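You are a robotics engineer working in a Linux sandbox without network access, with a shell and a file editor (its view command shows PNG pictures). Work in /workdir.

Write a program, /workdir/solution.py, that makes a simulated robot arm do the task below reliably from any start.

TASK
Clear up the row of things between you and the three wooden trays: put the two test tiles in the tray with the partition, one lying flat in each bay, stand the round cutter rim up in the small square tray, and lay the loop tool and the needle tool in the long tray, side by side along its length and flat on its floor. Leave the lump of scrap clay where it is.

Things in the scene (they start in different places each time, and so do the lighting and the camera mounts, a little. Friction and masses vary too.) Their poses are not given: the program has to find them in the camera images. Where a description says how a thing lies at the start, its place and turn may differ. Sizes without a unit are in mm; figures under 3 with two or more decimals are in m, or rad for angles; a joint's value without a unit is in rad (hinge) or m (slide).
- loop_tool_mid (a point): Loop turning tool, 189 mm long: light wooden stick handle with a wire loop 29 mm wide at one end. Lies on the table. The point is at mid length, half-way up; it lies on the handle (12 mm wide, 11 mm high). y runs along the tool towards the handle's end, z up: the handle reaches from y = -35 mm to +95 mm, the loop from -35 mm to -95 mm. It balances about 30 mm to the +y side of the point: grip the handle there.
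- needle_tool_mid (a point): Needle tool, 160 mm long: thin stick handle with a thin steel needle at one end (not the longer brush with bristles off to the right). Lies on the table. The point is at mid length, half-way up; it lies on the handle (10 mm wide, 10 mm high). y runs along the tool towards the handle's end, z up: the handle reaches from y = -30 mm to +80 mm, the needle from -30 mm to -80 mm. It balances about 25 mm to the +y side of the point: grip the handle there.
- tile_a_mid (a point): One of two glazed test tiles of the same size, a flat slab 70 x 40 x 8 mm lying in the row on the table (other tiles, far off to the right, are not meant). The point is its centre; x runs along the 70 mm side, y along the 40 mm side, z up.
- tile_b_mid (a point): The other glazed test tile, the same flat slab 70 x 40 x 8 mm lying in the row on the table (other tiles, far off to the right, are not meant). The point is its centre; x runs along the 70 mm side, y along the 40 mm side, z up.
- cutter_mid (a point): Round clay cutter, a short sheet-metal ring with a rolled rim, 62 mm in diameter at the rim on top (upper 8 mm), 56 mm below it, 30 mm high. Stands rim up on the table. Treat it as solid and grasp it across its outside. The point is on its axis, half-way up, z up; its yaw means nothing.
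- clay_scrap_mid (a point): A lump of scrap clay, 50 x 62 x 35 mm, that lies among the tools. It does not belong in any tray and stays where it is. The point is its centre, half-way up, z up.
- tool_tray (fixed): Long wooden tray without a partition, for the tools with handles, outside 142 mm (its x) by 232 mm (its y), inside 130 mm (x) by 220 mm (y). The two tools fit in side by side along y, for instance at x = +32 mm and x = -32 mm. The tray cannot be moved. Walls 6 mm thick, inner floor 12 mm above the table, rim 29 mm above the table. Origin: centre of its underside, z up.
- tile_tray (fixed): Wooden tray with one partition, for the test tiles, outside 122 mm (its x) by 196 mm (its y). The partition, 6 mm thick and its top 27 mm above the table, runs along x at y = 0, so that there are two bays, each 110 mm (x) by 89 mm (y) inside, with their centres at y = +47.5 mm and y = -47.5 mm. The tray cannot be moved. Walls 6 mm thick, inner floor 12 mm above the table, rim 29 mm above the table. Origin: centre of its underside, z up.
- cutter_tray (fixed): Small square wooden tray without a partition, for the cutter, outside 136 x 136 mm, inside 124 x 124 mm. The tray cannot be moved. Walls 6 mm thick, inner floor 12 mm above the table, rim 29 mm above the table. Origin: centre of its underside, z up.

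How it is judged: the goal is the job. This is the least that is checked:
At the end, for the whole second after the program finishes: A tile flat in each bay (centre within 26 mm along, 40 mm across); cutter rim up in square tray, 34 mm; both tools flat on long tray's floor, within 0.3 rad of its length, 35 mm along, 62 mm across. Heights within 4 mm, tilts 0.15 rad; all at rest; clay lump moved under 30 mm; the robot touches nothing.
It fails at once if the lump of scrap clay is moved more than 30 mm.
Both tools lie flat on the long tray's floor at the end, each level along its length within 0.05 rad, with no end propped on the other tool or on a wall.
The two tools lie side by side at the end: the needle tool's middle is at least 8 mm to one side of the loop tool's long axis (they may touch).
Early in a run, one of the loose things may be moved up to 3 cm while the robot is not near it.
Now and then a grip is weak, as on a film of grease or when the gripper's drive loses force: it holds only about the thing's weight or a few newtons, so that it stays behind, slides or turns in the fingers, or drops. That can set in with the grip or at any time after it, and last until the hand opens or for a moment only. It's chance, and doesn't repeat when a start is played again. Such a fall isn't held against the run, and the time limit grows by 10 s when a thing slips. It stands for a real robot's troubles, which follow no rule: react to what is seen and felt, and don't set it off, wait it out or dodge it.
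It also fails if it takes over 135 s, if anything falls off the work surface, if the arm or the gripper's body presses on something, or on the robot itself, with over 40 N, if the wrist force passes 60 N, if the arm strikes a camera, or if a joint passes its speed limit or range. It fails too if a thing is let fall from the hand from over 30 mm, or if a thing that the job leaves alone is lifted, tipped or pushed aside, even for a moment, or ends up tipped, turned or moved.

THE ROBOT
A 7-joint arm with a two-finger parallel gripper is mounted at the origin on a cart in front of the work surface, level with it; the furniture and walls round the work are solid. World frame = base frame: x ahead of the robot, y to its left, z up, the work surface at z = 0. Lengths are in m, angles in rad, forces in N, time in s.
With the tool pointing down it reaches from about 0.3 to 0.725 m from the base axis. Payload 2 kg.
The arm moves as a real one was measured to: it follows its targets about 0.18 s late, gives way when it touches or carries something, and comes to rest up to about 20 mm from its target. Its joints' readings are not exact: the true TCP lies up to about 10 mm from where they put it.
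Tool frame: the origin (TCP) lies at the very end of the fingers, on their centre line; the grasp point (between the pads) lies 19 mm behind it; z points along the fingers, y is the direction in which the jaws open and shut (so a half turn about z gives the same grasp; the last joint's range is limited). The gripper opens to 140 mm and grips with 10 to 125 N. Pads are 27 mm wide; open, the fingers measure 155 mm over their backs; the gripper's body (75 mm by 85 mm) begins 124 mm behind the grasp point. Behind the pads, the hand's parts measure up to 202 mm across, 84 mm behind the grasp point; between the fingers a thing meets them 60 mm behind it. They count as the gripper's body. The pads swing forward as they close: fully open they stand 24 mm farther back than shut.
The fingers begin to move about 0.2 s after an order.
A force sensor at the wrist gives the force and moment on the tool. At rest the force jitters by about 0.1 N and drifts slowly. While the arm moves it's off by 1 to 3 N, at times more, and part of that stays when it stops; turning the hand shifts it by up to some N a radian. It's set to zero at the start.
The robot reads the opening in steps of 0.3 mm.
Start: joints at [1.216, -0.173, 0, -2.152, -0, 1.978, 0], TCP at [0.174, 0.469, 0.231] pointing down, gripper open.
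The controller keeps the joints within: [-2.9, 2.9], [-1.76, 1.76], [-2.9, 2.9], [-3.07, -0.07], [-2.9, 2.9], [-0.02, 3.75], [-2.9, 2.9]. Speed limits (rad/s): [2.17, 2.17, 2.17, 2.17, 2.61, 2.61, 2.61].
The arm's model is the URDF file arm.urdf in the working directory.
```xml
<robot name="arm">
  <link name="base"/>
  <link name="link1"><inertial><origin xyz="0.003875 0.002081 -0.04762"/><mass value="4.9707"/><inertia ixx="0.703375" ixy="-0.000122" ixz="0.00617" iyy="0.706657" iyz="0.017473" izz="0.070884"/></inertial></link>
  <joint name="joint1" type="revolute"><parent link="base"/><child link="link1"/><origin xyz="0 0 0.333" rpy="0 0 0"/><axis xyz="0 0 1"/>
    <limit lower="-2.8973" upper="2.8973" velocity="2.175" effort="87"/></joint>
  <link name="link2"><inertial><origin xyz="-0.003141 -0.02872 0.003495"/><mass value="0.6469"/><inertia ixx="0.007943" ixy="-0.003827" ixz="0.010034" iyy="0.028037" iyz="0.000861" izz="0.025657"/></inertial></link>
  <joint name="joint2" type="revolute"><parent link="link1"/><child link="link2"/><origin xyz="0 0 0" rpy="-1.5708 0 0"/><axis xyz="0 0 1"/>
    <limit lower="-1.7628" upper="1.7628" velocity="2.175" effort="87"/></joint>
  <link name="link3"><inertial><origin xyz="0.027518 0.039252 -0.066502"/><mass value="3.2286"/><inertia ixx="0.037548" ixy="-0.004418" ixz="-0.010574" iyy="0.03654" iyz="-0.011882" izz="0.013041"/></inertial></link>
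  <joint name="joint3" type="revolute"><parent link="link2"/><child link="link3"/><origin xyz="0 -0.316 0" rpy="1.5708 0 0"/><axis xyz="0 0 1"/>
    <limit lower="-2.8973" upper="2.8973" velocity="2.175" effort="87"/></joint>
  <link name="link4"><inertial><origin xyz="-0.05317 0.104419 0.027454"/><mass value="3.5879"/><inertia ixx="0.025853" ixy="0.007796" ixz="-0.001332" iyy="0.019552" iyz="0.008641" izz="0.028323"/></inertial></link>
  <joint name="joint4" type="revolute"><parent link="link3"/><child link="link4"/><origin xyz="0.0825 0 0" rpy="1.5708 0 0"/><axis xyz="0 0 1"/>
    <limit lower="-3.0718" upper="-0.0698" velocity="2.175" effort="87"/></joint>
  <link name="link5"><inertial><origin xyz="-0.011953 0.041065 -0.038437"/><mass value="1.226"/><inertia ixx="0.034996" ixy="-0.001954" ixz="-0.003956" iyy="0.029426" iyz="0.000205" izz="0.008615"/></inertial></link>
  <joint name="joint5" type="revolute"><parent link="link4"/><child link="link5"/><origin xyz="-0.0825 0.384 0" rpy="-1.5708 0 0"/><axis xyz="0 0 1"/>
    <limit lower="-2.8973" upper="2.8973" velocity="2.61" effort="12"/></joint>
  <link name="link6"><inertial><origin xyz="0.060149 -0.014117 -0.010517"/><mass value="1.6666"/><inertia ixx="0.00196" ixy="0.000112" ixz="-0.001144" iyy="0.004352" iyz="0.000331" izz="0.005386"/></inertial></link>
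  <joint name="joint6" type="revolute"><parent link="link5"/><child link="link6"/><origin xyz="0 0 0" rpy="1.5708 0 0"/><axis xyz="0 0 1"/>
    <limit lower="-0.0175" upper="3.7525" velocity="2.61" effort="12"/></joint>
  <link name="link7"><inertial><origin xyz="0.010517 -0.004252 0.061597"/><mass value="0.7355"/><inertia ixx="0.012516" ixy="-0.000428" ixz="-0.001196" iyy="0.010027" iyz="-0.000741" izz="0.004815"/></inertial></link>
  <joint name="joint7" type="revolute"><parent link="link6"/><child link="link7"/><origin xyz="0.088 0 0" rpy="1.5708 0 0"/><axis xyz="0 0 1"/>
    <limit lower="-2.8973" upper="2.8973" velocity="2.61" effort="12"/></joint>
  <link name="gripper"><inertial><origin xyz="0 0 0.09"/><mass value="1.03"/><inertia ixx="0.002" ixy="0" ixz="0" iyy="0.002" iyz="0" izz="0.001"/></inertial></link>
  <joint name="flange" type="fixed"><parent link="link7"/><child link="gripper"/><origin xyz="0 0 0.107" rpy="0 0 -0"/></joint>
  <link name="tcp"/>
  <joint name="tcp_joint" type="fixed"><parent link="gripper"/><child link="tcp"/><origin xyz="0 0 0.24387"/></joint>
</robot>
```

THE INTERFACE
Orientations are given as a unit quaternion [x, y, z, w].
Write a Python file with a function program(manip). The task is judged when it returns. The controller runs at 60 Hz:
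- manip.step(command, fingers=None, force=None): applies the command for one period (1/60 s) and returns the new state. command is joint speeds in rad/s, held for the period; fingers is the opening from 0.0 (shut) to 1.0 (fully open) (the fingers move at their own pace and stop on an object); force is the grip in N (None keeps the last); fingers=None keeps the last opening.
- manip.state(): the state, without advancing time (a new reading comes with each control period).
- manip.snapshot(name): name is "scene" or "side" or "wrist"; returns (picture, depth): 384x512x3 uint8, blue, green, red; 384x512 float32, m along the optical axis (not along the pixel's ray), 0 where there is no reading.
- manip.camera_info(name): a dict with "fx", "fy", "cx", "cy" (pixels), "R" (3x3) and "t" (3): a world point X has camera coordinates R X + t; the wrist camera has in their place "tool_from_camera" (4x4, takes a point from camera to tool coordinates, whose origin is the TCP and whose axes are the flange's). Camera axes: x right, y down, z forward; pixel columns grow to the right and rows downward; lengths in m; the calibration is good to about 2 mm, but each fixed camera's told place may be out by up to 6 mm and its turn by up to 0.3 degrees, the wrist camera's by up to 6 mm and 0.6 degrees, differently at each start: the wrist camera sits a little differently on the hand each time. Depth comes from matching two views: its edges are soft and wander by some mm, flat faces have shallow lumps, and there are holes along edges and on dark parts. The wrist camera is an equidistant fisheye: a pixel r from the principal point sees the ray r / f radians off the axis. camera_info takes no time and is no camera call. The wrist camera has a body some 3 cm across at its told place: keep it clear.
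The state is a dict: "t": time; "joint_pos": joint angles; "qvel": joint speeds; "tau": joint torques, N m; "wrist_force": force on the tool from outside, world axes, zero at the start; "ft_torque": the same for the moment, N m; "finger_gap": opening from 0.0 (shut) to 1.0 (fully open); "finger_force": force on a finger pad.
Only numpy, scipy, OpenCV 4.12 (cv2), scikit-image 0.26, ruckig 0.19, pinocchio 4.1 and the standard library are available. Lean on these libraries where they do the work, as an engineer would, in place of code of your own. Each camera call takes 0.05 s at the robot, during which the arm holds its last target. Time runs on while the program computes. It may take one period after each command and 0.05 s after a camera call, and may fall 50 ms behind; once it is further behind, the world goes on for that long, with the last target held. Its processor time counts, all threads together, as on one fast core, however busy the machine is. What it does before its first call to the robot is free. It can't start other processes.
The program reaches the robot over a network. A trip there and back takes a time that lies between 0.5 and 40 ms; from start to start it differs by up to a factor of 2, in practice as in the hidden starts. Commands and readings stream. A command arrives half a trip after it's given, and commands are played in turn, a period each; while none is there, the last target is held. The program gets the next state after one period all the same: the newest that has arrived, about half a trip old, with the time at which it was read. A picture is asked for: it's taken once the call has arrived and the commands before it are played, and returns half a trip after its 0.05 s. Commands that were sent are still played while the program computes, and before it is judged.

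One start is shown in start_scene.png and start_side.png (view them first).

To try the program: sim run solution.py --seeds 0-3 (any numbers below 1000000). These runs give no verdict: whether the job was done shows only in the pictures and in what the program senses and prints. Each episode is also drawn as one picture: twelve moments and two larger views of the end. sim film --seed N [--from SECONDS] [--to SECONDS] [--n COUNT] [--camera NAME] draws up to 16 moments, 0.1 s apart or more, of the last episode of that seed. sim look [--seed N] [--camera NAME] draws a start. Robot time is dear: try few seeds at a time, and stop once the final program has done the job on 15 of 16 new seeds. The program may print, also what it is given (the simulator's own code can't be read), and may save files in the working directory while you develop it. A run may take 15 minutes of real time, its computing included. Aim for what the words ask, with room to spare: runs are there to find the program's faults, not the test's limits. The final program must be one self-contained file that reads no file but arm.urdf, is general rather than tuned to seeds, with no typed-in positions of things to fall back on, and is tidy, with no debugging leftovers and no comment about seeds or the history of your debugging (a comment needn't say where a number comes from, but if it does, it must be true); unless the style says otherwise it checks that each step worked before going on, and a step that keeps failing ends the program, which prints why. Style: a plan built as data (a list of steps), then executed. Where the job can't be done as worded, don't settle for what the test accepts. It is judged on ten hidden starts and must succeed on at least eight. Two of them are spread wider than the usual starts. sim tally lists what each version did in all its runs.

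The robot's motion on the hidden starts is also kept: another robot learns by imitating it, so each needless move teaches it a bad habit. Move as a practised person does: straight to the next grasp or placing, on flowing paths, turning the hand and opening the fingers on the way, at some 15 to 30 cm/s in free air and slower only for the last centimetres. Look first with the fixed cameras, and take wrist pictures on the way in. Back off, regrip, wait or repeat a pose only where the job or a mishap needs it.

View /workdir/start_scene.png

View /workdir/start_side.png

```bash
cd /workdir; ls -la; sim --help; nproc; python -V
```

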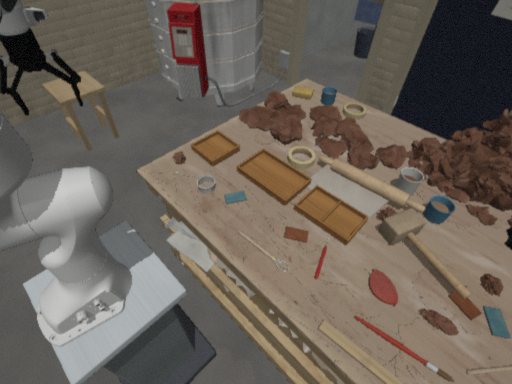

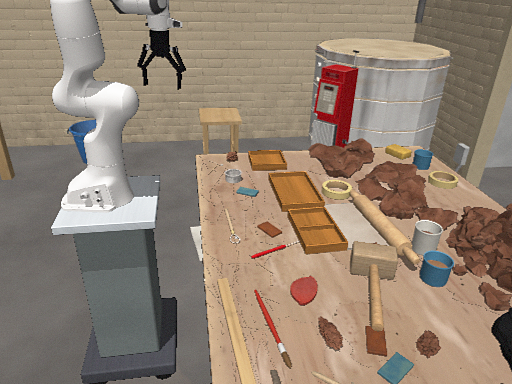

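```text
total 680
drwxr-xr-x  3 agent agent   4096 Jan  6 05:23 .
drwxr-xr-x 23 root  root    4096 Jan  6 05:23 ..
-rw-r--r--  1 agent agent   3564 Jan  1  1970 arm.urdf
drwxr-xr-x  2 agent agent   4096 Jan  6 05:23 pics
-rw-r--r--  1 agent agent 319218 Jan  1  1970 start_scene.png
-rw-r--r--  1 agent agent 357491 Jan  1  1970 start_side.png
usage: sim [-h] {run,look,film,tally} ...

positional arguments:
  {run,look,film,tally}

options:
  -h, --help            show this help message and exit
4
Python 3.13.15
```

```bash
cd /workdir; for c in run look film tally; do sim $c --help; done; ls pics; cat arm.urdf | head -5; for s in 1 2 3 4 5 6; do sim look --seed $s; done; ls pics
```

```text
usage: sim run [-h] [--seeds SEEDS] [--film] program

positional arguments:
  program

options:
  -h, --help     show this help message and exit
  --seeds SEEDS
  --film
usage: sim look [-h] [--seed SEED] [--camera CAMERA]

options:
  -h, --help       show this help message and exit
  --seed SEED
  --camera CAMERA
usage: sim film [-h] [--seed SEED] [--from START] [--to STOP] [--n N]
                [--camera CAMERA]

options:
  -h, --help       show this help message and exit
  --seed SEED
  --from START
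  --to STOP
  --n N
  --camera CAMERA
usage: sim tally [-h] [program]

positional arguments:
  program

options:
  -h, --help  show this help message and exit
<robot name="arm">
  <link name="base"/>
  <link name="link1"><inertial><origin xyz="0.003875 0.002081 -0.04762"/><mass value="4.9707"/><inertia ixx="0.703375" ixy="-0.000122" ixz="0.00617" iyy="0.706657" iyz="0.017473" izz="0.070884"/></inertial></link>
  <joint name="joint1" type="revolute"><parent link="base"/><child link="link1"/><origin xyz="0 0 0.333" rpy="0 0 0"/><axis xyz="0 0 1"/>
    <limit lower="-2.8973" upper="2.8973" velocity="2.175" effort="87"/></joint>
picture: /workdir/pics/look_1.png
picture: /workdir/pics/look_2.png
picture: /workdir/pics/look_3.png
picture: /workdir/pics/look_4.png
picture: /workdir/pics/look_5.png
picture: /workdir/pics/look_6.png
look_1.png
look_2.png
look_3.png
look_4.png
look_5.png
look_6.png
```

```bash
cd /workdir; python -c "
import cv2,numpy as np
im=[cv2.imread(f'pics/look_{i}.png') for i in range(1,7)]
print(im[0].shape)
cv2.imwrite('pics/m.png',np.vstack([np.hstack(im[i:i+2]) for i in (0,2,4)]))"
mkdir -p data
cat > grab.py <<'E'
import pickle,time,numpy as np,os
def program(manip):
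    d={}
    for n in ('scene','side','wrist'):
        d[n]=(manip.snapshot(n),manip.camera_info(n))
    d['state']=manip.state()
    k=len([f for f in os.listdir('data') if f.startswith('g')])
    pickle.dump(d,open('data/g%d_%d.pkl'%(k,os.getpid()),'wb'))
    print(d['state'],[d[n][1] for n in ('scene','side','wrist')])
E
time sim run grab.py --seeds 0-1; ls data
```

View /workdir/pics/m.png

```text
(384, 512, 3)
seed 0: ran (1.45 s)
  peaks (forces smoothed over 0.04 s; joint_speed as a share of its limit): {'wrist_N': 0.03, 'joint_speed': 0.0}
  printed:
    {'t': 0.15, 'joint_pos': array([ 1.21599749e+00, -1.68244783e-01,  1.43154234e-05, -2.15104098e+00,
            1.41442143e-05,  1.97849376e+00, -4.07786710e-06]), 'qvel': array([ 0.00155311,  0.00153843,  0.00182518,  0.00222843, -0.00193094,
           -0.00052915,  0.00109981]), 'tau': array([-6.37885366e-03, -2.64551886e+01, -1.77921503e-01,  2.42607715e+01,
            6.70242455e-01,  2.62894927e+00, -9.67904198e-02]), 'wrist_force': array([ 0.00834318,  0.0454716 , -0.02438851]), 'ft_torque': array([8.44415432e-05, 9.23138577e-04, 1.48017123e-04]), 'finger_force': 0.0, 'finger_gap': 1.0010785714285713} [{'fx': 289.55064060240545, 'fy': 289.55064060240545, 'cx': 252.64685095448246, 'cy': 185.06272839649267, 'R': array([[ 0.70441263, -0.70942506, -0.02278009],
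           [-0.55509823, -0.5306073 , -0.64056369],
           [ 0.44234465,  0.46386635, -0.76756708]]), 't': array([-0.38196955,  0.24579967,  0.77689604])}, {'fx': 405.9390497037188, 'fy': 405.9390497037188, 'cx': 255.76605198989566, 'cy': 186.37580516335848, 'R': array([[ 0.98139818, -0.19084549, -0.02087117],
           [-0.10545621, -0.44504194, -0.88927873],
           [ 0.16042628,  0.87493753, -0.45688919]]), 't': array([-0.47961368,  0.05967586,  1.31731412])}, {'fx': 307.84298497990454, 'fy': 307.84298497990454, 'cx': 259.4555926282637, 'cy': 192.20316640531829, 'tool_from_camera': array([[-9.40737664e-05,  9.79822140e-01,  1.99871370e-01,
            -6.66905280e-02],
           [-9.99999957e-01, -1.47437756e-04,  2.52107221e-04,
             1.61851649e-02],
           [ 2.76488823e-04, -1.99871338e-01,  9.79822112e-01,
            -2.23852536e-01],
           [ 0.00000000e+00,  0.00000000e+00,  0.00000000e+00,
             1.00000000e+00]])}]
seed 1: ran (1.45 s)
  peaks (forces smoothed over 0.04 s; joint_speed as a share of its limit): {'wrist_N': 0.03, 'joint_speed': 0.0}
  printed:
    {'t': 0.15, 'joint_pos': array([ 1.21599726e+00, -1.68218648e-01, -4.58011951e-06, -2.15102818e+00,
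            5.32482962e-06,  1.97849437e+00,  1.78946788e-05]), 'qvel': array([-0.00214852, -0.00335951,  0.00234264, -0.00010205, -0.00088074,
           -0.00124763,  0.00122229]), 'tau': array([ 1.44260629e-02, -2.64684226e+01, -1.67971244e-01,  2.42690042e+01,
            6.65116579e-01,  2.65236417e+00, -6.55007039e-02]), 'wrist_force': array([0.02679088, 0.01007585, 0.01874628]), 'ft_torque': array([-0.00449552, -0.00013909,  0.00093251]), 'finger_force': 0.0, 'finger_gap': 1.0010785714285713} [{'fx': 289.55064060240545, 'fy': 289.55064060240545, 'cx': 252.64685095448246, 'cy': 185.06272839649267, 'R': array([[ 0.70871461, -0.70548952, -0.00285278],
           [-0.53700812, -0.5368317 , -0.65071807],
           [ 0.45754332,  0.46270537, -0.75931407]]), 't': array([-0.39359419,  0.26941892,  0.75534633])}, {'fx': 405.9390497037188, 'fy': 405.9390497037188, 'cx': 255.76605198989566, 'cy': 186.37580516335848, 'R': array([[ 0.98464905, -0.17427007, -0.00980754],
           [-0.09322853, -0.47758792, -0.87362361],
           [ 0.14756249,  0.86112701, -0.48650344]]), 't': array([-0.48364619,  0.03099849,  1.32741075])}, {'fx': 307.84298497990454, 'fy': 307.84298497990454, 'cx': 259.4555926282637, 'cy': 192.20316640531829, 'tool_from_camera': array([[-9.40737664e-05,  9.79822140e-01,  1.99871370e-01,
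            -6.66908205e-02],
           [-9.99999957e-01, -1.47437756e-04,  2.52107221e-04,
             1.61852209e-02],
           [ 2.76488823e-04, -1.99871338e-01,  9.79822112e-01,
            -2.23846603e-01],
           [ 0.00000000e+00,  0.00000000e+00,  0.00000000e+00,
             1.00000000e+00]])}]
2 run
g0_994.pkl
g1_993.pkl

real	0m3.651s
user	0m0.018s
sys	0m0.009s
```

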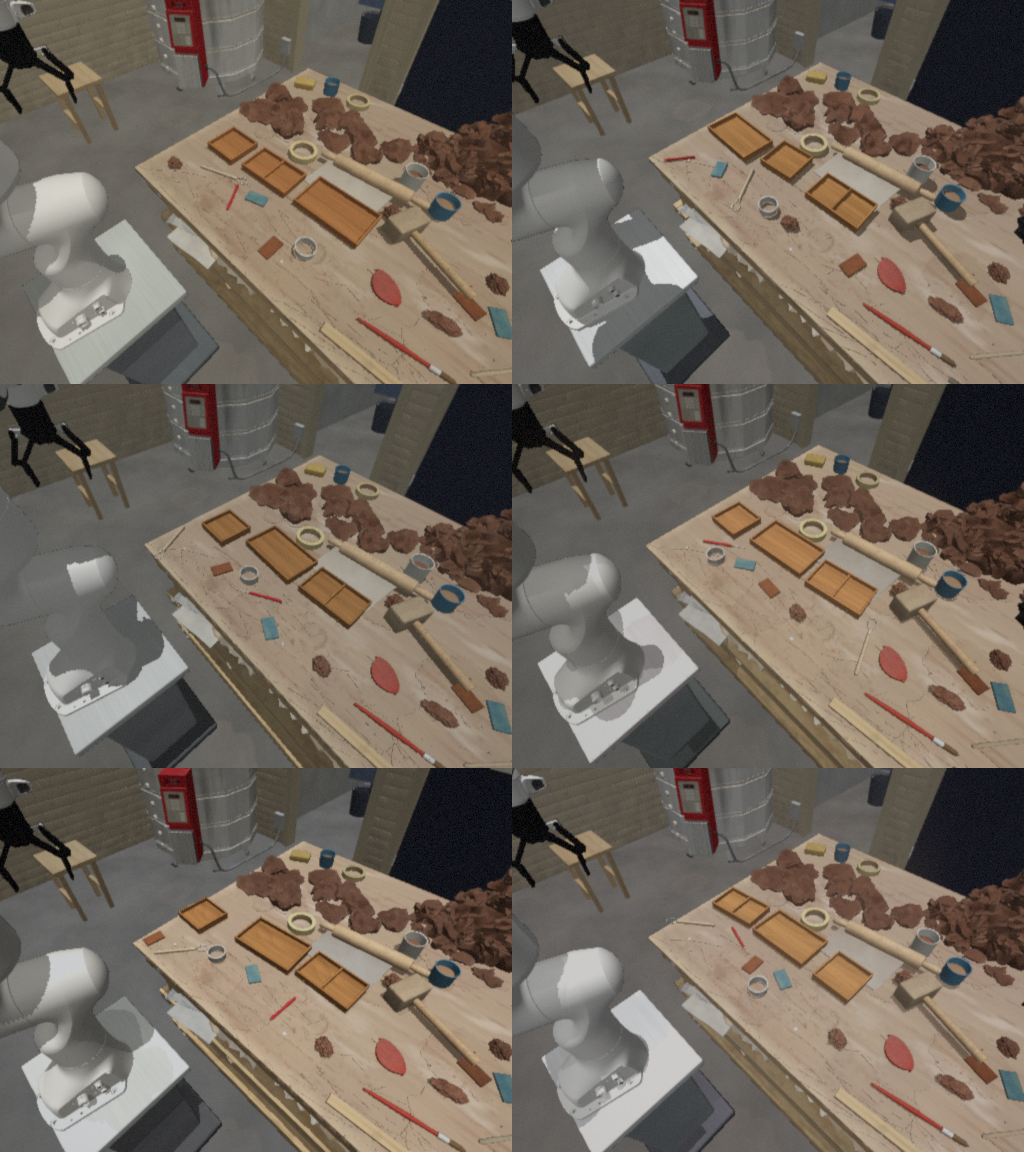

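```bash
cd /workdir; cat > v.py <<'E'
import pickle,numpy as np,cv2,sys,glob
d=pickle.load(open(glob.glob('data/g0*')[0],'rb'))
res=0.0015
xs=np.arange(0.85,0.2,-res); ys=np.arange(0.65,-0.65,-res)
X,Y=np.meshgrid(xs,ys,indexing='ij')
out=[]
for n in('scene','side'):
    (im,dep),c=d[n]
    print(-c['R'].T@c['t'])
    P=np.stack([X,Y,0*X+.005],-1)@c['R'].T+c['t']
    u=(P[...,0]/P[...,2]*c['fx']+c['cx']).astype('f');v=(P[...,1]/P[...,2]*c['fy']+c['cy']).astype('f')
    V,U=np.mgrid[:384,:512]
    W=(np.stack([(U-c['cx'])/c['fx']*dep,(V-c['cy'])/c['fy']*dep,dep],-1)-c['t'])@c['R']
    z=W[...,2].astype('f')
    zc=cv2.applyColorMap(np.clip((z+.015)/.05*255,0,255).astype('u1'),cv2.COLORMAP_TURBO);zc[dep==0]=0
    out.append(np.hstack([cv2.remap(im,u,v,cv2.INTER_CUBIC),cv2.remap(zc,u,v,cv2.INTER_NEAREST)]))
(im,dep),c=d['wrist']
w=np.hstack([im,cv2.applyColorMap(np.clip(dep/1.0*255,0,255).astype('u1'),cv2.COLORMAP_TURBO)])
cv2.imwrite('pics/m.png',np.vstack(out));cv2.imwrite('pics/w.png',w)
E
python v.py
```

View /workdir/pics/m.png

View /workdir/pics/w.png

```text
[ 0.07802243 -0.48254676  0.74773801]
[ 0.28323568 -1.2125498   0.66812752]
```

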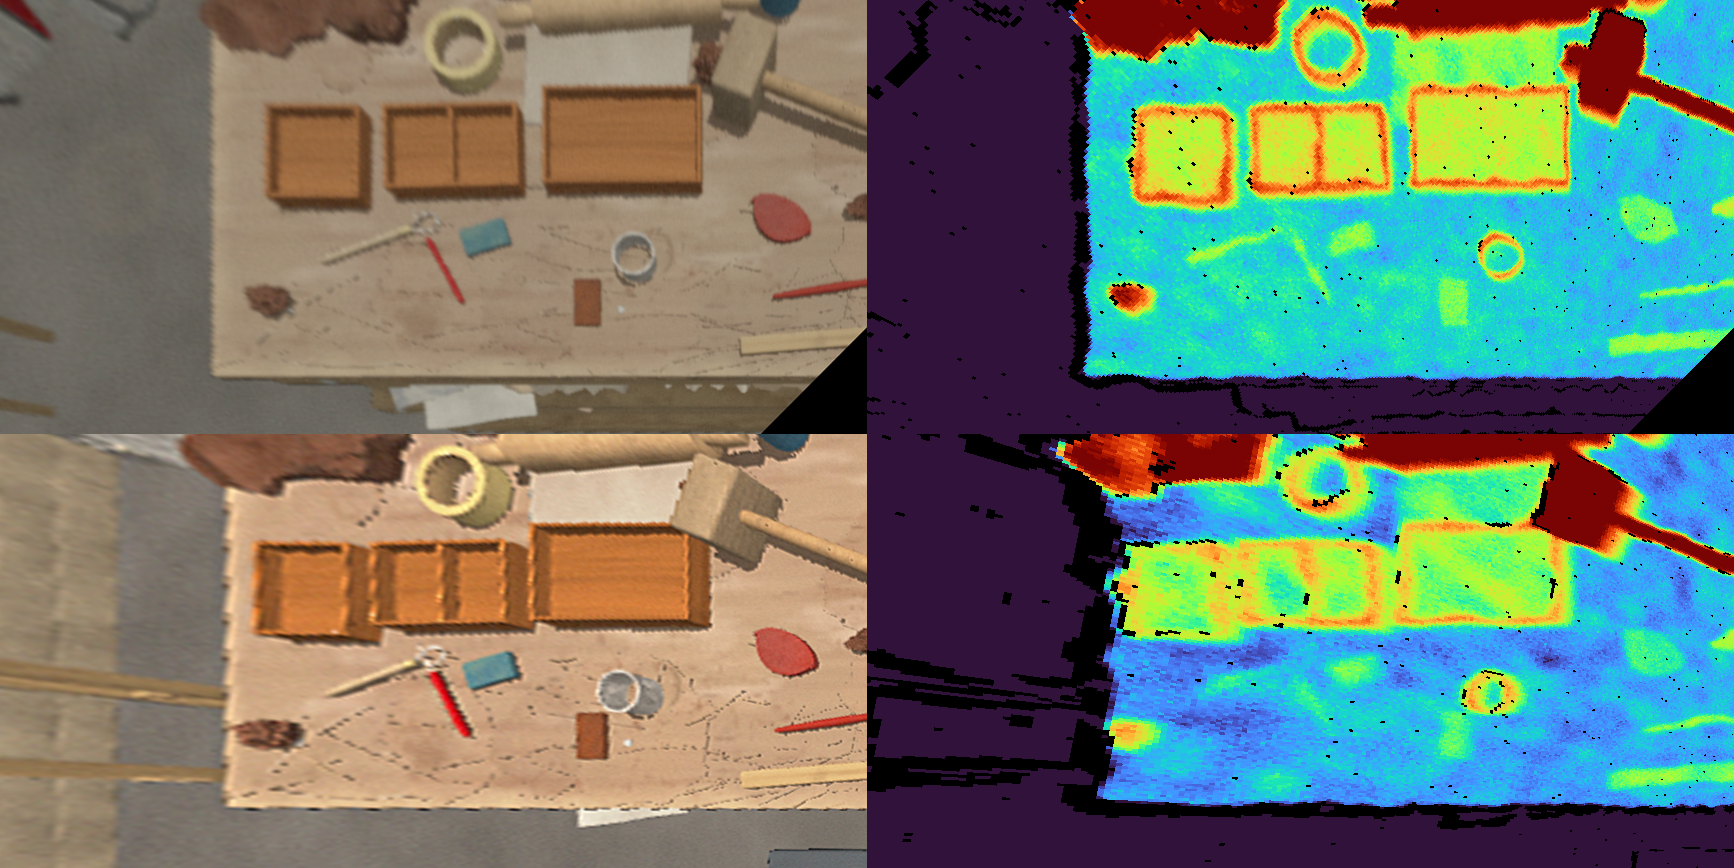

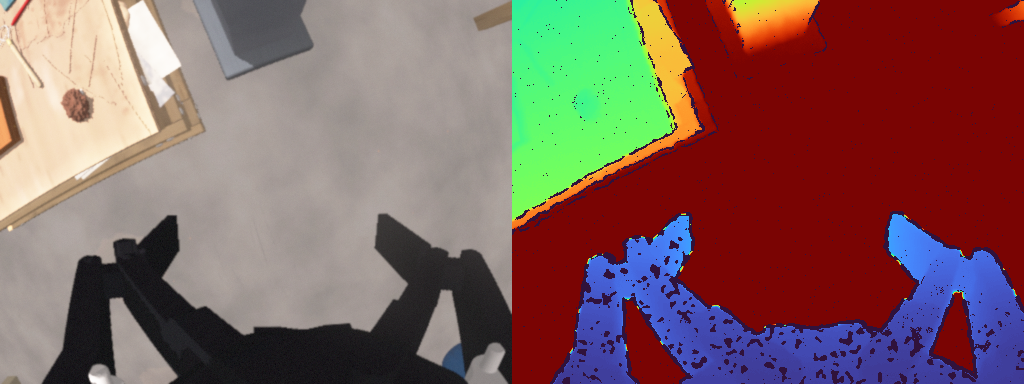

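```bash
cd /workdir; cat > kin.txt <<'E'
import pickle,time,numpy as np,os,pinocchio as pin
M=pin.buildModelFromUrdf('arm.urdf');D=M.createData();F=M.getFrameId('tcp')
def fk(q):
    pin.framesForwardKinematics(M,D,q);return D.oMf[F].homogeneous.copy()
def ik(p,q):
    q=q.copy();c,s=np.cos(p[3]),np.sin(p[3]);R=np.array([[c,s,0],[s,-c,0],[0,0,-1]])
    for i in range(4):
        T=fk(q);J=pin.computeFrameJacobian(M,D,q,F,pin.LOCAL_WORLD_ALIGNED)
        e=np.r_[p[:3]-T[:3,3],pin.log3(R@T[:3,:3].T)]
        k=[0,1,3,4,5,6];q[k]+=np.linalg.solve(J[:,k],e)
    return q
E
cat kin.txt > e1.py; cat >> e1.py <<'E'
def program(m):
    s=m.state();q=np.array([1.216,-0.173,0,-2.152,0,1.978,0]);q=s['joint_pos'].copy();T=fk(q);p=np.r_[T[:3,3],np.arctan2(T[1,0],T[0,0])]
    print(p,s['t'])
    log=[];pics=[]
    def snap(n):
        s0=m.state();a=m.snapshot(n);pics.append((n,a,m.camera_info(n),s0,m.state(),len(log)))
    def go(g,T,f=None,hold=0.8,snaps=()):
        nonlocal p,q
        g=np.array(g,float);n=int(T*60);p0=p
        for i in range(1,n+1+int(hold*60)):
            u=min(1,i/n);p=p0+(g-p0)*(10*u**3-15*u**4+6*u**5);q2=ik(p,q)
            s=m.step((q2-q)*60,f);q=q2;log.append((p,q,s))
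            if i in snaps:snap('wrist')
    for n in('scene','side','wrist'):snap(n)
    go([.42,.15,.15,0],2,1.0);snap('wrist')
    go([.42,-.15,.15,0],1.5,.5,snaps=(30,45,60));snap('wrist')
    go([.42,-.15,.07,0],1,.25,snaps=(20,30,40));snap('wrist')
    go([.42,-.15,.07,1.5],1.2,0);snap('wrist')
    go([.63,-.28,.08,1.5],1.5,.25);snap('wrist')
    go([.635,-.28,.08,1.5],.5);go([.635,-.275,.08,1.5],.5);go([.635,-.275,.075,1.5],.5)
    go([.62,0,.08,0],1.5,.45);snap('wrist')
    go([.45,0.1,.08,-1.5],1.5,.45);snap('wrist');snap('scene')
    pickle.dump((log,pics),open('data/e1_%d.pkl'%os.getpid(),'wb'))
E
sim run e1.py --seeds 1-1; ls data
cat kin.txt > a1.py; cat >> a1.py <<'E'
import glob,cv2
log,pics=pickle.load(open(glob.glob('data/e1*')[0],'rb'))
np.set_printoptions(precision=4,suppress=True,linewidth=170)
for i,(p,q,s) in enumerate(log):
    if i%12==0: print(i,round(s['t'],3),p,(fk(s['joint_pos'])[:3,3]-p[:3])*1000,(s['joint_pos']-q)*1000//1,s['wrist_force'].round(1),round(s['finger_gap'],3))
for n,a,c,s0,s1,k in pics: print(n,s0['t'],s1['t'],log[k][2]['t'] if k<len(log) else 0,log[k+1][2]['t'] if k<len(log) else 0)
ims=[a[0] for n,a,*_ in pics if n=='wrist']
cv2.imwrite('pics/m.png',np.vstack([np.hstack(ims[i:i+3]) for i in(1,5,8,11)]))
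E
python a1.py; python -c "import matplotlib"
```

View /workdir/pics/m.png

```text
seed 1: ran (21.92 s, 0.05 s of it while the program computed)
  peaks (forces smoothed over 0.04 s; joint_speed as a share of its limit): {'wrist_N': 1.75, 'joint_speed': 0.9}
  printed:
    [0.17362782 0.46868918 0.22892141 1.21601249] 0.0
seed 1 drawn, picture: /workdir/pics/film_3_1.png
1 run
e1_1062.pkl
g0_994.pkl
g1_993.pkl
0 0.167 [0.1736 0.4687 0.2289 1.216 ] [-0.0106 -0.002   0.0077] [ 0.  4. -1.  5.  0. -6.  0.] [-0.   0.1 -0. ] 1.001
12 0.367 [0.1763 0.4653 0.2281 1.203 ] [-2.629   3.4151  0.85  ] [ 7. 10. -1. 14.  0. -9. -6.] [ 0.1 -0.  -0. ] 1.001
24 0.567 [0.1895 0.4481 0.2238 1.1376] [-13.1638  18.2854   3.8234] [ 38.  41.   0.  55.   0. -21. -33.] [-0.3  1.3  1.1] 1.001
36 0.767 [0.2166 0.4131 0.2152 1.0041] [-24.0026  36.5389   5.5068] [ 78.  85.  -1. 106.  -1. -42. -62.] [-0.6  1.8 -0.6] 1.001
48 0.967 [0.2554 0.3629 0.2027 0.8124] [-31.0511  51.3555   8.3705] [117. 103.  -1. 129.   0. -52. -78.] [ 0.5  1.3 -0.5] 1.001
60 1.167 [0.3007 0.3044 0.1882 0.589 ] [-33.8415  56.7714  11.2377] [145.  81.  -4. 112.  -1. -57. -82.] [-2.3 -0.7 -2.1] 1.001
72 1.367 [0.3453 0.2466 0.1739 0.3686] [-32.7177  52.2393  11.8612] [147.  35.  -6.  69.  -1. -56. -81.] [1.3 0.8 1.4] 1.001
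84 1.567 [0.3825 0.1985 0.162  0.1851] [-28.1198  40.1562  10.2903] [118.  -8.  -6.  24.  -1. -49. -79.] [-0.4  0.4 -0.8] 1.001
96 1.767 [0.4073 0.1665 0.1541 0.0629] [-21.1162  23.4512   9.3043] [ 73. -34.  -6.  -5.   0. -38. -69.] [-1.5 -0.1  0.7] 1.001
108 1.967 [0.4184 0.1521 0.1505 0.0081] [-12.731    7.4502   3.4765] [ 30. -27.  -6. -15.  -1. -19. -51.] [-0.4  0.3  0.2] 1.001
120 2.167 [0.42 0.15 0.15 0.  ] [-7.3429 -2.3846 -2.3725] [  5. -11.  -6. -15.   0.  -6. -33.] [-0.2 -0.1 -0.8] 1.001
132 2.367 [0.42 0.15 0.15 0.  ] [-5.924  -2.8602 -2.7117] [  3.  -7.  -6. -12.   0.  -6. -25.] [-0.7  0.3  0.1] 1.001
144 2.567 [0.42 0.15 0.15 0.  ] [-5.4358 -2.6987 -2.2734] [  3.  -7.  -6. -11.   0.  -6. -23.] [-1.   0.3 -0.1] 1.001
156 2.767 [0.42 0.15 0.15 0.  ] [-5.4387 -2.6903 -2.2704] [  3.  -7.  -6. -11.  -1.  -6. -23.] [-0.9  0.2 -0.1] 1.001
168 3.017 [0.42 0.15 0.15 0.  ] [-5.4452 -2.6807 -2.2666] [  3.  -7.  -6. -11.   0.  -6. -23.] [-0.9  0.2 -0.1] 1.001
180 3.217 [0.42   0.1428 0.15   0.    ] [-5.4497  4.4944 -2.2827] [18.  0. -6. -4.  0. -6. -8.] [-0.6  0.4 -0.2] 0.984
192 3.417 [0.42   0.1095 0.15   0.    ] [-3.3938 31.9282 -2.2639] [77. 30. -6. 25. -1. -5. 64.] [-0.3  1.4  0.4] 0.633
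204 3.675 [0.42  0.049 0.15  0.   ] [ 5.6605 47.6115 -3.6124] [111.  59.  -6.  49.  -1.  -3. 114.] [-1.   0.4 -1.2] 0.499
216 3.925 [ 0.42   -0.0249  0.15    0.    ] [ 7.6848 50.3269 -3.8629] [123.  41.  -6.  31.  -1.  -3. 124.] [-2.5 -1.6 -2.5] 0.499
228 4.175 [ 0.42   -0.0919  0.15    0.    ] [ 3.7332 40.0329 -2.6063] [ 98.   2.  -7.  -3.   0.  -4. 100.] [0.  0.  0.3] 0.499
240 4.375 [ 0.42   -0.1351  0.15    0.    ] [-4.8054 33.1585 -2.2587] [ 75. -32.  -7. -35.   0.  -5.  81.] [-0.4 -0.6  1.4] 0.499
252 4.575 [ 0.42   -0.1495  0.15    0.    ] [-7.5893 14.3636 -0.5618] [ 30. -31.  -7. -31.   0.  -6.  36.] [-0.2 -1.1  1. ] 0.499
264 4.775 [ 0.42 -0.15  0.15  0.  ] [-6.5317  2.6432 -1.4244] [  5. -13.  -7. -15.  -1.  -6.  13.] [-0.7 -0.6  0.1] 0.499
276 4.975 [ 0.42 -0.15  0.15  0.  ] [-5.747   2.4955 -2.3785] [  5.  -7.  -6. -12.   0.  -6.  13.] [-0.8 -0.1  0.1] 0.499
288 5.175 [ 0.42 -0.15  0.15  0.  ] [-5.6545  2.4621 -2.3059] [  5.  -7.  -6. -11.  -1.  -6.  13.] [-0.8  0.1  0.2] 0.499
300 5.375 [ 0.42 -0.15  0.15  0.  ] [-5.6141  2.4508 -2.2711] [  5.  -7.  -6. -11.   0.  -6.  13.] [-0.8  0.1  0. ] 0.499
312 5.625 [ 0.42   -0.15    0.1489  0.    ] [-5.6101  2.4387 -1.2076] [  5.  -9.  -6. -10.  -1.  -9.  13.] [-0.8  0.1  0.1] 0.499
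324 5.825 [ 0.42   -0.15    0.1351  0.    ] [-5.111   2.2439 12.0311] [  5. -27.  -6.   9.   0. -45.  13.] [-1.2  0.1  0.3] 0.312
336 6.125 [ 0.42   -0.15    0.1075  0.    ] [-0.2401  0.4766 22.0857] [  5. -35.  -6.  29.   0. -68.  13.] [-0.5  0.5  0.8] 0.251
348 6.375 [ 0.42   -0.15    0.0813  0.    ] [-0.2885  0.4358 18.3058] [  5. -32.  -6.  23.  -1. -61.  13.] [-1.5  0.6 -0.5] 0.251
360 6.575 [ 0.42   -0.15    0.0704  0.    ] [-0.9462  0.6418  9.8441] [  5. -16.  -6.  16.   0. -42.  13.] [-1.4  0.3  0.2] 0.251
372 6.775 [ 0.42 -0.15  0.07  0.  ] [-1.2406  0.7004  0.2199] [  5.   6.  -6.  12.  -1. -20.  13.] [-1.   0.1 -0.5] 0.251
384 6.975 [ 0.42 -0.15  0.07  0.  ] [-1.1353  0.6596 -0.6822] [  5.   9.  -6.  12.  -1. -18.  13.] [-0.8  0.2  0.1] 0.251
396 7.175 [ 0.42 -0.15  0.07  0.  ] [-1.0939  0.6419 -0.6776] [  5.   9.  -6.  12.  -1. -18.  13.] [-0.6  0.2  0.1] 0.251
408 7.375 [ 0.42 -0.15  0.07  0.  ] [-1.0907  0.6398 -0.6802] [  5.   9.  -6.  12.   0. -18.  13.] [-0.7  0.2  0. ] 0.251
420 7.625 [ 0.42   -0.15    0.07    0.0119] [-1.0823  0.6435 -0.672 ] [  5.   9.  -6.  12.   0. -18.  25.] [-0.6  0.2  0. ] 0.251
432 7.825 [ 0.42   -0.15    0.07    0.1781] [-1.09    0.654  -0.6799] [  5.   9.  -6.  12.   0. -18. 157.] [-1.3  0.7  1. ] 0.061
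444 8.025 [ 0.42   -0.15    0.07    0.5572] [-1.0776  0.6375 -0.675 ] [  5.   9.  -6.  12.   0. -18. 339.] [-1.   1.4  0.6] 0.0
456 8.225 [ 0.42   -0.15    0.07    1.0166] [-1.1037  0.6596 -0.6941] [  5.   9.  -6.  12.  -1. -18. 415.] [-0.7  0.4 -0.4] 0.0
468 8.425 [ 0.42   -0.15    0.07    1.3659] [-1.074   0.6546 -0.6806] [  5.   9.  -6.  12.  -1. -18. 330.] [0.3 0.1 0.5] 0.0
480 8.625 [ 0.42   -0.15    0.07    1.4955] [-1.0797  0.6784 -0.6866] [  5.   9.  -6.  12.   0. -18. 145.] [ 0.3  0.9 -0.2] 0.0
492 8.825 [ 0.42 -0.15  0.07  1.5 ] [-1.0948  0.6532 -0.688 ] [  5.   9.  -6.  12.   0. -18.  34.] [ 0.2 -0.2  0.1] 0.0
504 9.025 [ 0.42 -0.15  0.07  1.5 ] [-1.0776  0.6687 -0.6739] [  5.   9.  -6.  12.   0. -18.  16.] [ 0.1  0.1 -0.1] 0.0
516 9.225 [ 0.42 -0.15  0.07  1.5 ] [-1.0918  0.6535 -0.6819] [  5.   9.  -6.  12.   0. -18.  14.] [0.3 0.2 0.1] 0.0
528 9.425 [ 0.42 -0.15  0.07  1.5 ] [-1.091   0.6794 -0.6965] [  5.   9.  -6.  12.   0. -18.  14.] [0.1 0.2 0. ] 0.0
540 9.675 [ 0.4209 -0.1505  0.07    1.5   ] [-1.9364  1.2005 -0.7029] [  6.   6.  -6.   9.   0. -17.  14.] [0.2 0.2 0.1] 0.0
552 9.875 [ 0.434  -0.1587  0.0707  1.5   ] [-15.0104   9.3139  -1.3154] [ 13. -35.  -6. -41.   0.  -8.  21.] [-0.   0.2  0.1] 0.19
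564 10.075 [ 0.4676 -0.1795  0.0723  1.5   ] [-37.996   25.1879   0.1292] [  27. -118.   -6. -143.   -1.   20.   32.] [-0.1  1.  -0. ] 0.251
576 10.275 [ 0.5163 -0.2096  0.0746  1.5   ] [-50.3818  33.9655   4.2939] [  30. -183.   -6. -235.    0.   75.   35.] [ 0.1 -1.1  1.3] 0.251
588 10.475 [ 0.5673 -0.2412  0.077   1.5   ] [-53.5505  34.7672   5.973 ] [  25. -200.   -6. -278.    0.  106.   31.] [ 1.  -0.6 -0. ] 0.251
600 10.675 [ 0.607  -0.2658  0.0789  1.5   ] [-43.3252  27.5926   4.9557] [  18. -171.   -6. -255.    0.  108.   25.] [-0.3 -0.9  0.4] 0.251
612 10.875 [ 0.6268 -0.278   0.0798  1.5   ] [-23.7194  15.2286   1.3468] [  12. -104.   -6. -167.    0.   82.   19.] [ 0.3 -0.3  0.6] 0.251
624 11.075 [ 0.63 -0.28  0.08  1.5 ] [-5.1672  4.2082 -2.5816] [  8. -34.  -6. -66.   0.  48.  16.] [-0.  -0.2  1. ] 0.251
636 11.275 [ 0.63 -0.28  0.08  1.5 ] [ 1.099   1.1455 -4.0151] [  8. -10.  -6. -31.   0.  36.  15.] [ 0.4  0.2 -0.1] 0.251
648 11.475 [ 0.63 -0.28  0.08  1.5 ] [ 1.7838  0.8679 -2.8442] [  8.  -9.  -6. -26.   0.  33.  15.] [ 0.2  0.  -0. ] 0.251
660 11.675 [ 0.63 -0.28  0.08  1.5 ] [ 1.8819  0.8298 -2.6492] [  8.  -9.  -6. -26.  -1.  32.  15.] [0.3 0.1 0. ] 0.251
672 11.933 [ 0.63 -0.28  0.08  1.5 ] [ 1.8689  0.8349 -2.6519] [  8.  -9.  -6. -26.   0.  32.  15.] [ 0.2  0.1 -0. ] 0.251
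684 12.133 [ 0.6319 -0.28    0.08    1.5   ] [-0.018   0.8306 -2.6146] [  7. -15.  -6. -35.   0.  35.  14.] [ 0.1  0.1 -0.1] 0.251
696 12.333 [ 0.6348 -0.28    0.08    1.5   ] [-2.3155  0.5398 -1.6832] [  5. -22.  -6. -44.  -1.  37.  13.] [ 0.3 -0.1  0. ] 0.251
708 12.533 [ 0.635 -0.28   0.08   1.5  ] [-0.4889 -0.139  -1.2447] [  5. -17.  -6. -34.   0.  33.  13.] [0.1 0.1 0.3] 0.251
720 12.733 [ 0.635 -0.28   0.08   1.5  ] [ 0.2383 -0.3881 -1.8482] [  5. -13.  -6. -31.   0.  33.  13.] [-0.   0.2  0.3] 0.251
732 12.933 [ 0.635 -0.28   0.08   1.5  ] [ 0.3381 -0.4023 -1.9393] [  5. -13.  -6. -30.   0.  32.  13.] [0.1 0.4 0.2] 0.251
744 13.133 [ 0.635 -0.28   0.08   1.5  ] [ 0.3813 -0.444  -1.8432] [  5. -13.  -6. -30.   0.  32.  13.] [0.1 0.2 0.3] 0.251
756 13.333 [ 0.635  -0.2796  0.08    1.5   ] [ 0.3874 -0.8702 -1.8241] [  4. -12.  -6. -29.   0.  32.  12.] [0.  0.3 0.2] 0.251
768 13.533 [ 0.635  -0.2763  0.08    1.5   ] [ 0.6066 -3.6491 -1.8265] [  0.  -8.  -5. -22.   0.  29.   8.] [-0.   0.2  0.1] 0.251
780 13.733 [ 0.635 -0.275  0.08   1.5  ] [ 1.591  -2.7104 -1.8157] [ -2.  -7.  -2. -19.   0.  28.   6.] [ 0.2  0.3 -0.1] 0.251
792 13.933 [ 0.635 -0.275  0.08   1.5  ] [ 2.0059 -1.7177 -1.854 ] [ -2.  -6.   0. -19.   0.  28.   6.] [ 0.1  0.3 -0.1] 0.251
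804 14.133 [ 0.635 -0.275  0.08   1.5  ] [ 1.9944 -1.7582 -1.8291] [ -2.  -7.   0. -19.  -1.  28.   6.] [ 0.1  0.2 -0.1] 0.251
816 14.333 [ 0.635 -0.275  0.08   1.5  ] [ 2.0112 -1.7424 -1.8191] [ -2.  -7.   0. -19.   0.  28.   6.] [ 0.2  0.1 -0.1] 0.251
828 14.533 [ 0.635 -0.275  0.08   1.5  ] [ 2.0033 -1.7357 -1.827 ] [ -2.  -7.   0. -19.   0.  28.   6.] [ 0.1  0.2 -0.1] 0.251
840 14.733 [ 0.635  -0.275   0.0781  1.5   ] [ 1.9929 -1.735   0.0258] [ -2.  -9.   0. -18.   0.  24.   6.] [ 0.1  0.3 -0.1] 0.251
852 14.933 [ 0.635  -0.275   0.0752  1.5   ] [ 1.6801 -1.585   2.0047] [ -2. -11.   0. -15.   0.  19.   6.] [0.  0.2 0.1] 0.251
864 15.133 [ 0.635 -0.275  0.075  1.5  ] [ 0.7444 -1.1842 -0.5436] [ -2.  -7.   0. -15.  -1.  18.   6.] [ 0.1 -0.1  0. ] 0.251
876 15.333 [ 0.635 -0.275  0.075  1.5  ] [ 0.495  -1.0969 -1.2754] [ -2.  -6.   0. -15.   0.  18.   6.] [ 0.2  0.1 -0. ] 0.251
888 15.533 [ 0.635 -0.275  0.075  1.5  ] [ 0.4869 -1.0897 -1.2995] [ -2.  -6.   0. -15.   0.  18.   6.] [ 0.2  0.2 -0.1] 0.251
900 15.733 [ 0.635 -0.275  0.075  1.5  ] [ 0.4913 -1.0816 -1.2837] [ -2.  -6.   0. -15.   0.  18.   6.] [ 0.3  0.2 -0.1] 0.251
912 15.933 [ 0.6349 -0.2739  0.075   1.4937] [ 0.5614 -2.2155 -1.3074] [ -3.  -4.   0. -12.   0.  17.  -2.] [ 0.2  0.1 -0.1] 0.251
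924 16.133 [ 0.634  -0.2566  0.0753  1.3998] [  1.8607 -18.591   -1.6218] [ -25.   20.    0.   26.    0.    3. -114.] [-0.7 -0.7 -0.3] 0.436
936 16.333 [ 0.6316 -0.2127  0.0761  1.1601] [  7.6585 -47.1926  -4.472 ] [ -64.   73.    1.  105.    0.  -28. -283.] [ 0.3 -1.6  0.9] 0.451
948 16.533 [ 0.6281 -0.1489  0.0773  0.8124] [ 12.733  -62.6284  -9.0951] [ -90.  108.    3.  149.    0.  -53. -406.] [-1.1 -1.3 -1.3] 0.451
960 16.733 [ 0.6245 -0.0821  0.0785  0.4476] [ 16.6627 -58.622   -8.2687] [ -91.   97.    4.  132.    0.  -48. -431.] [ 0.4  1.8 -0.5] 0.451
972 16.933 [ 0.6216 -0.0301  0.0795  0.1642] [ 14.0846 -39.2626  -5.6449] [ -67.   66.    5.   89.    0.  -36. -342.] [0.7 0.5 1.9] 0.451
984 17.133 [ 0.6202 -0.0041  0.0799  0.0226] [  8.7379 -14.6289  -4.0245] [ -30.   41.    5.   55.    0.  -27. -184.] [-1.   2.  -0.2] 0.451
996 17.333 [0.62 0.   0.08 0.  ] [ 5.2174  1.8216 -3.682 ] [ -3.  30.   5.  39.   0. -22. -54.] [-1.   0.3 -0.9] 0.451
1008 17.533 [0.62 0.   0.08 0.  ] [ 4.4791  1.8249 -4.0147] [ -2.  29.   3.  36.   0. -21. -24.] [-0.5  0.1 -0.1] 0.451
1020 17.733 [0.62 0.   0.08 0.  ] [ 4.4422  1.1281 -4.0969] [ -2.  29.   2.  36.  -1. -21. -21.] [-0.7  0.1 -0. ] 0.451
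1032 17.933 [0.62 0.   0.08 0.  ] [ 4.4373  1.1235 -4.0929] [ -2.  29.   2.  36.   0. -21. -21.] [-0.7  0.3 -0. ] 0.451
1044 18.183 [ 0.62  0.    0.08 -0.  ] [ 4.4547  1.1223 -4.0981] [ -2.  29.   2.  36.   0. -21. -21.] [-0.8  0.1  0.1] 0.451
1056 18.383 [ 0.6159  0.0024  0.08   -0.036 ] [ 8.4636 -1.2696 -4.1763] [ -6.  40.   2.  52.   0. -26. -58.] [-0.6  0.1  0.2] 0.451
1068 18.583 [ 0.5971  0.0135  0.08   -0.2024] [ 23.7853 -11.8974  -5.3534] [ -24.   83.    2.  112.    0.  -43. -183.] [-0.7 -0.2 -0.1] 0.451
1080 18.783 [ 0.5627  0.0337  0.08   -0.5052] [ 42.078  -21.6846  -7.3512] [ -44.  133.    2.  176.    0.  -58. -320.] [-1.6  0.7  1.2] 0.451
1092 18.983 [ 0.5209  0.0583  0.08   -0.8743] [ 51.8682 -22.0107  -7.9611] [ -52.  158.    2.  200.    0.  -60. -392.] [-2.   1.3 -0.1] 0.451
1104 19.183 [ 0.4829  0.0806  0.08   -1.2095] [ 47.2328 -16.4955  -6.8491] [ -49.  147.    2.  176.   -1.  -51. -366.] [-2.9 -0.3 -0.6] 0.451
1116 19.383 [ 0.4585  0.095   0.08   -1.4254] [30.6707 -8.7054 -5.2916] [ -34.  106.    3.  120.   -1.  -39. -252.] [-0.7  0.8  0.2] 0.451
1128 19.583 [ 0.4503  0.0998  0.08   -1.4976] [11.4731 -1.9403 -3.8637] [ -13.   56.    3.   60.    0.  -28. -107.] [-1.9  0.8 -0.2] 0.451
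1140 19.783 [ 0.45  0.1   0.08 -1.5 ] [ 1.9434 -0.742  -2.8323] [ -6.  27.   3.  28.   0. -23. -34.] [-0.7 -0.2  0.4] 0.451
1152 19.983 [ 0.45  0.1   0.08 -1.5 ] [ 1.1901 -0.8689 -2.8811] [ -6.  24.   3.  24.   0. -21. -24.] [-1.1  0.8  0.1] 0.451
1164 20.183 [ 0.45  0.1   0.08 -1.5 ] [ 1.2832 -0.8819 -2.8541] [ -6.  24.   3.  24.  -1. -21. -23.] [-1.  1.  0.] 0.451
1176 20.383 [ 0.45  0.1   0.08 -1.5 ] [ 1.2772 -0.8815 -2.8537] [ -6.  24.   3.  24.   0. -21. -23.] [-0.8  1.   0.1] 0.451
scene 0.0 0.05 0.1667 0.1833
side 0.05 0.1 0.1667 0.1833
wrist 0.1 0.15 0.1667 0.1833
wrist 2.95 3.0 3.0167 3.0333
wrist 3.5 3.5583 3.575 3.5917
wrist 3.8083 3.8583 3.875 3.8917
wrist 4.1083 4.1583 4.175 4.1917
wrist 5.4583 5.5083 5.525 5.5417
wrist 5.8417 5.8917 5.9083 5.925
wrist 6.0583 6.1083 6.125 6.1417
wrist 6.275 6.325 6.3417 6.3583
wrist 7.4583 7.5083 7.525 7.5417
wrist 9.5083 9.5583 9.575 9.5917
wrist 11.8583 11.9167 11.9333 11.95
wrist 18.1167 18.1667 18.1833 18.2
wrist 20.4667 20.5167 0 0
scene 20.5167 20.5667 0 0
Traceback (most recent call last):
  File "<string>", line 1, in <module>
    import matplotlib
ModuleNotFoundError: No module named 'matplotlib'
```

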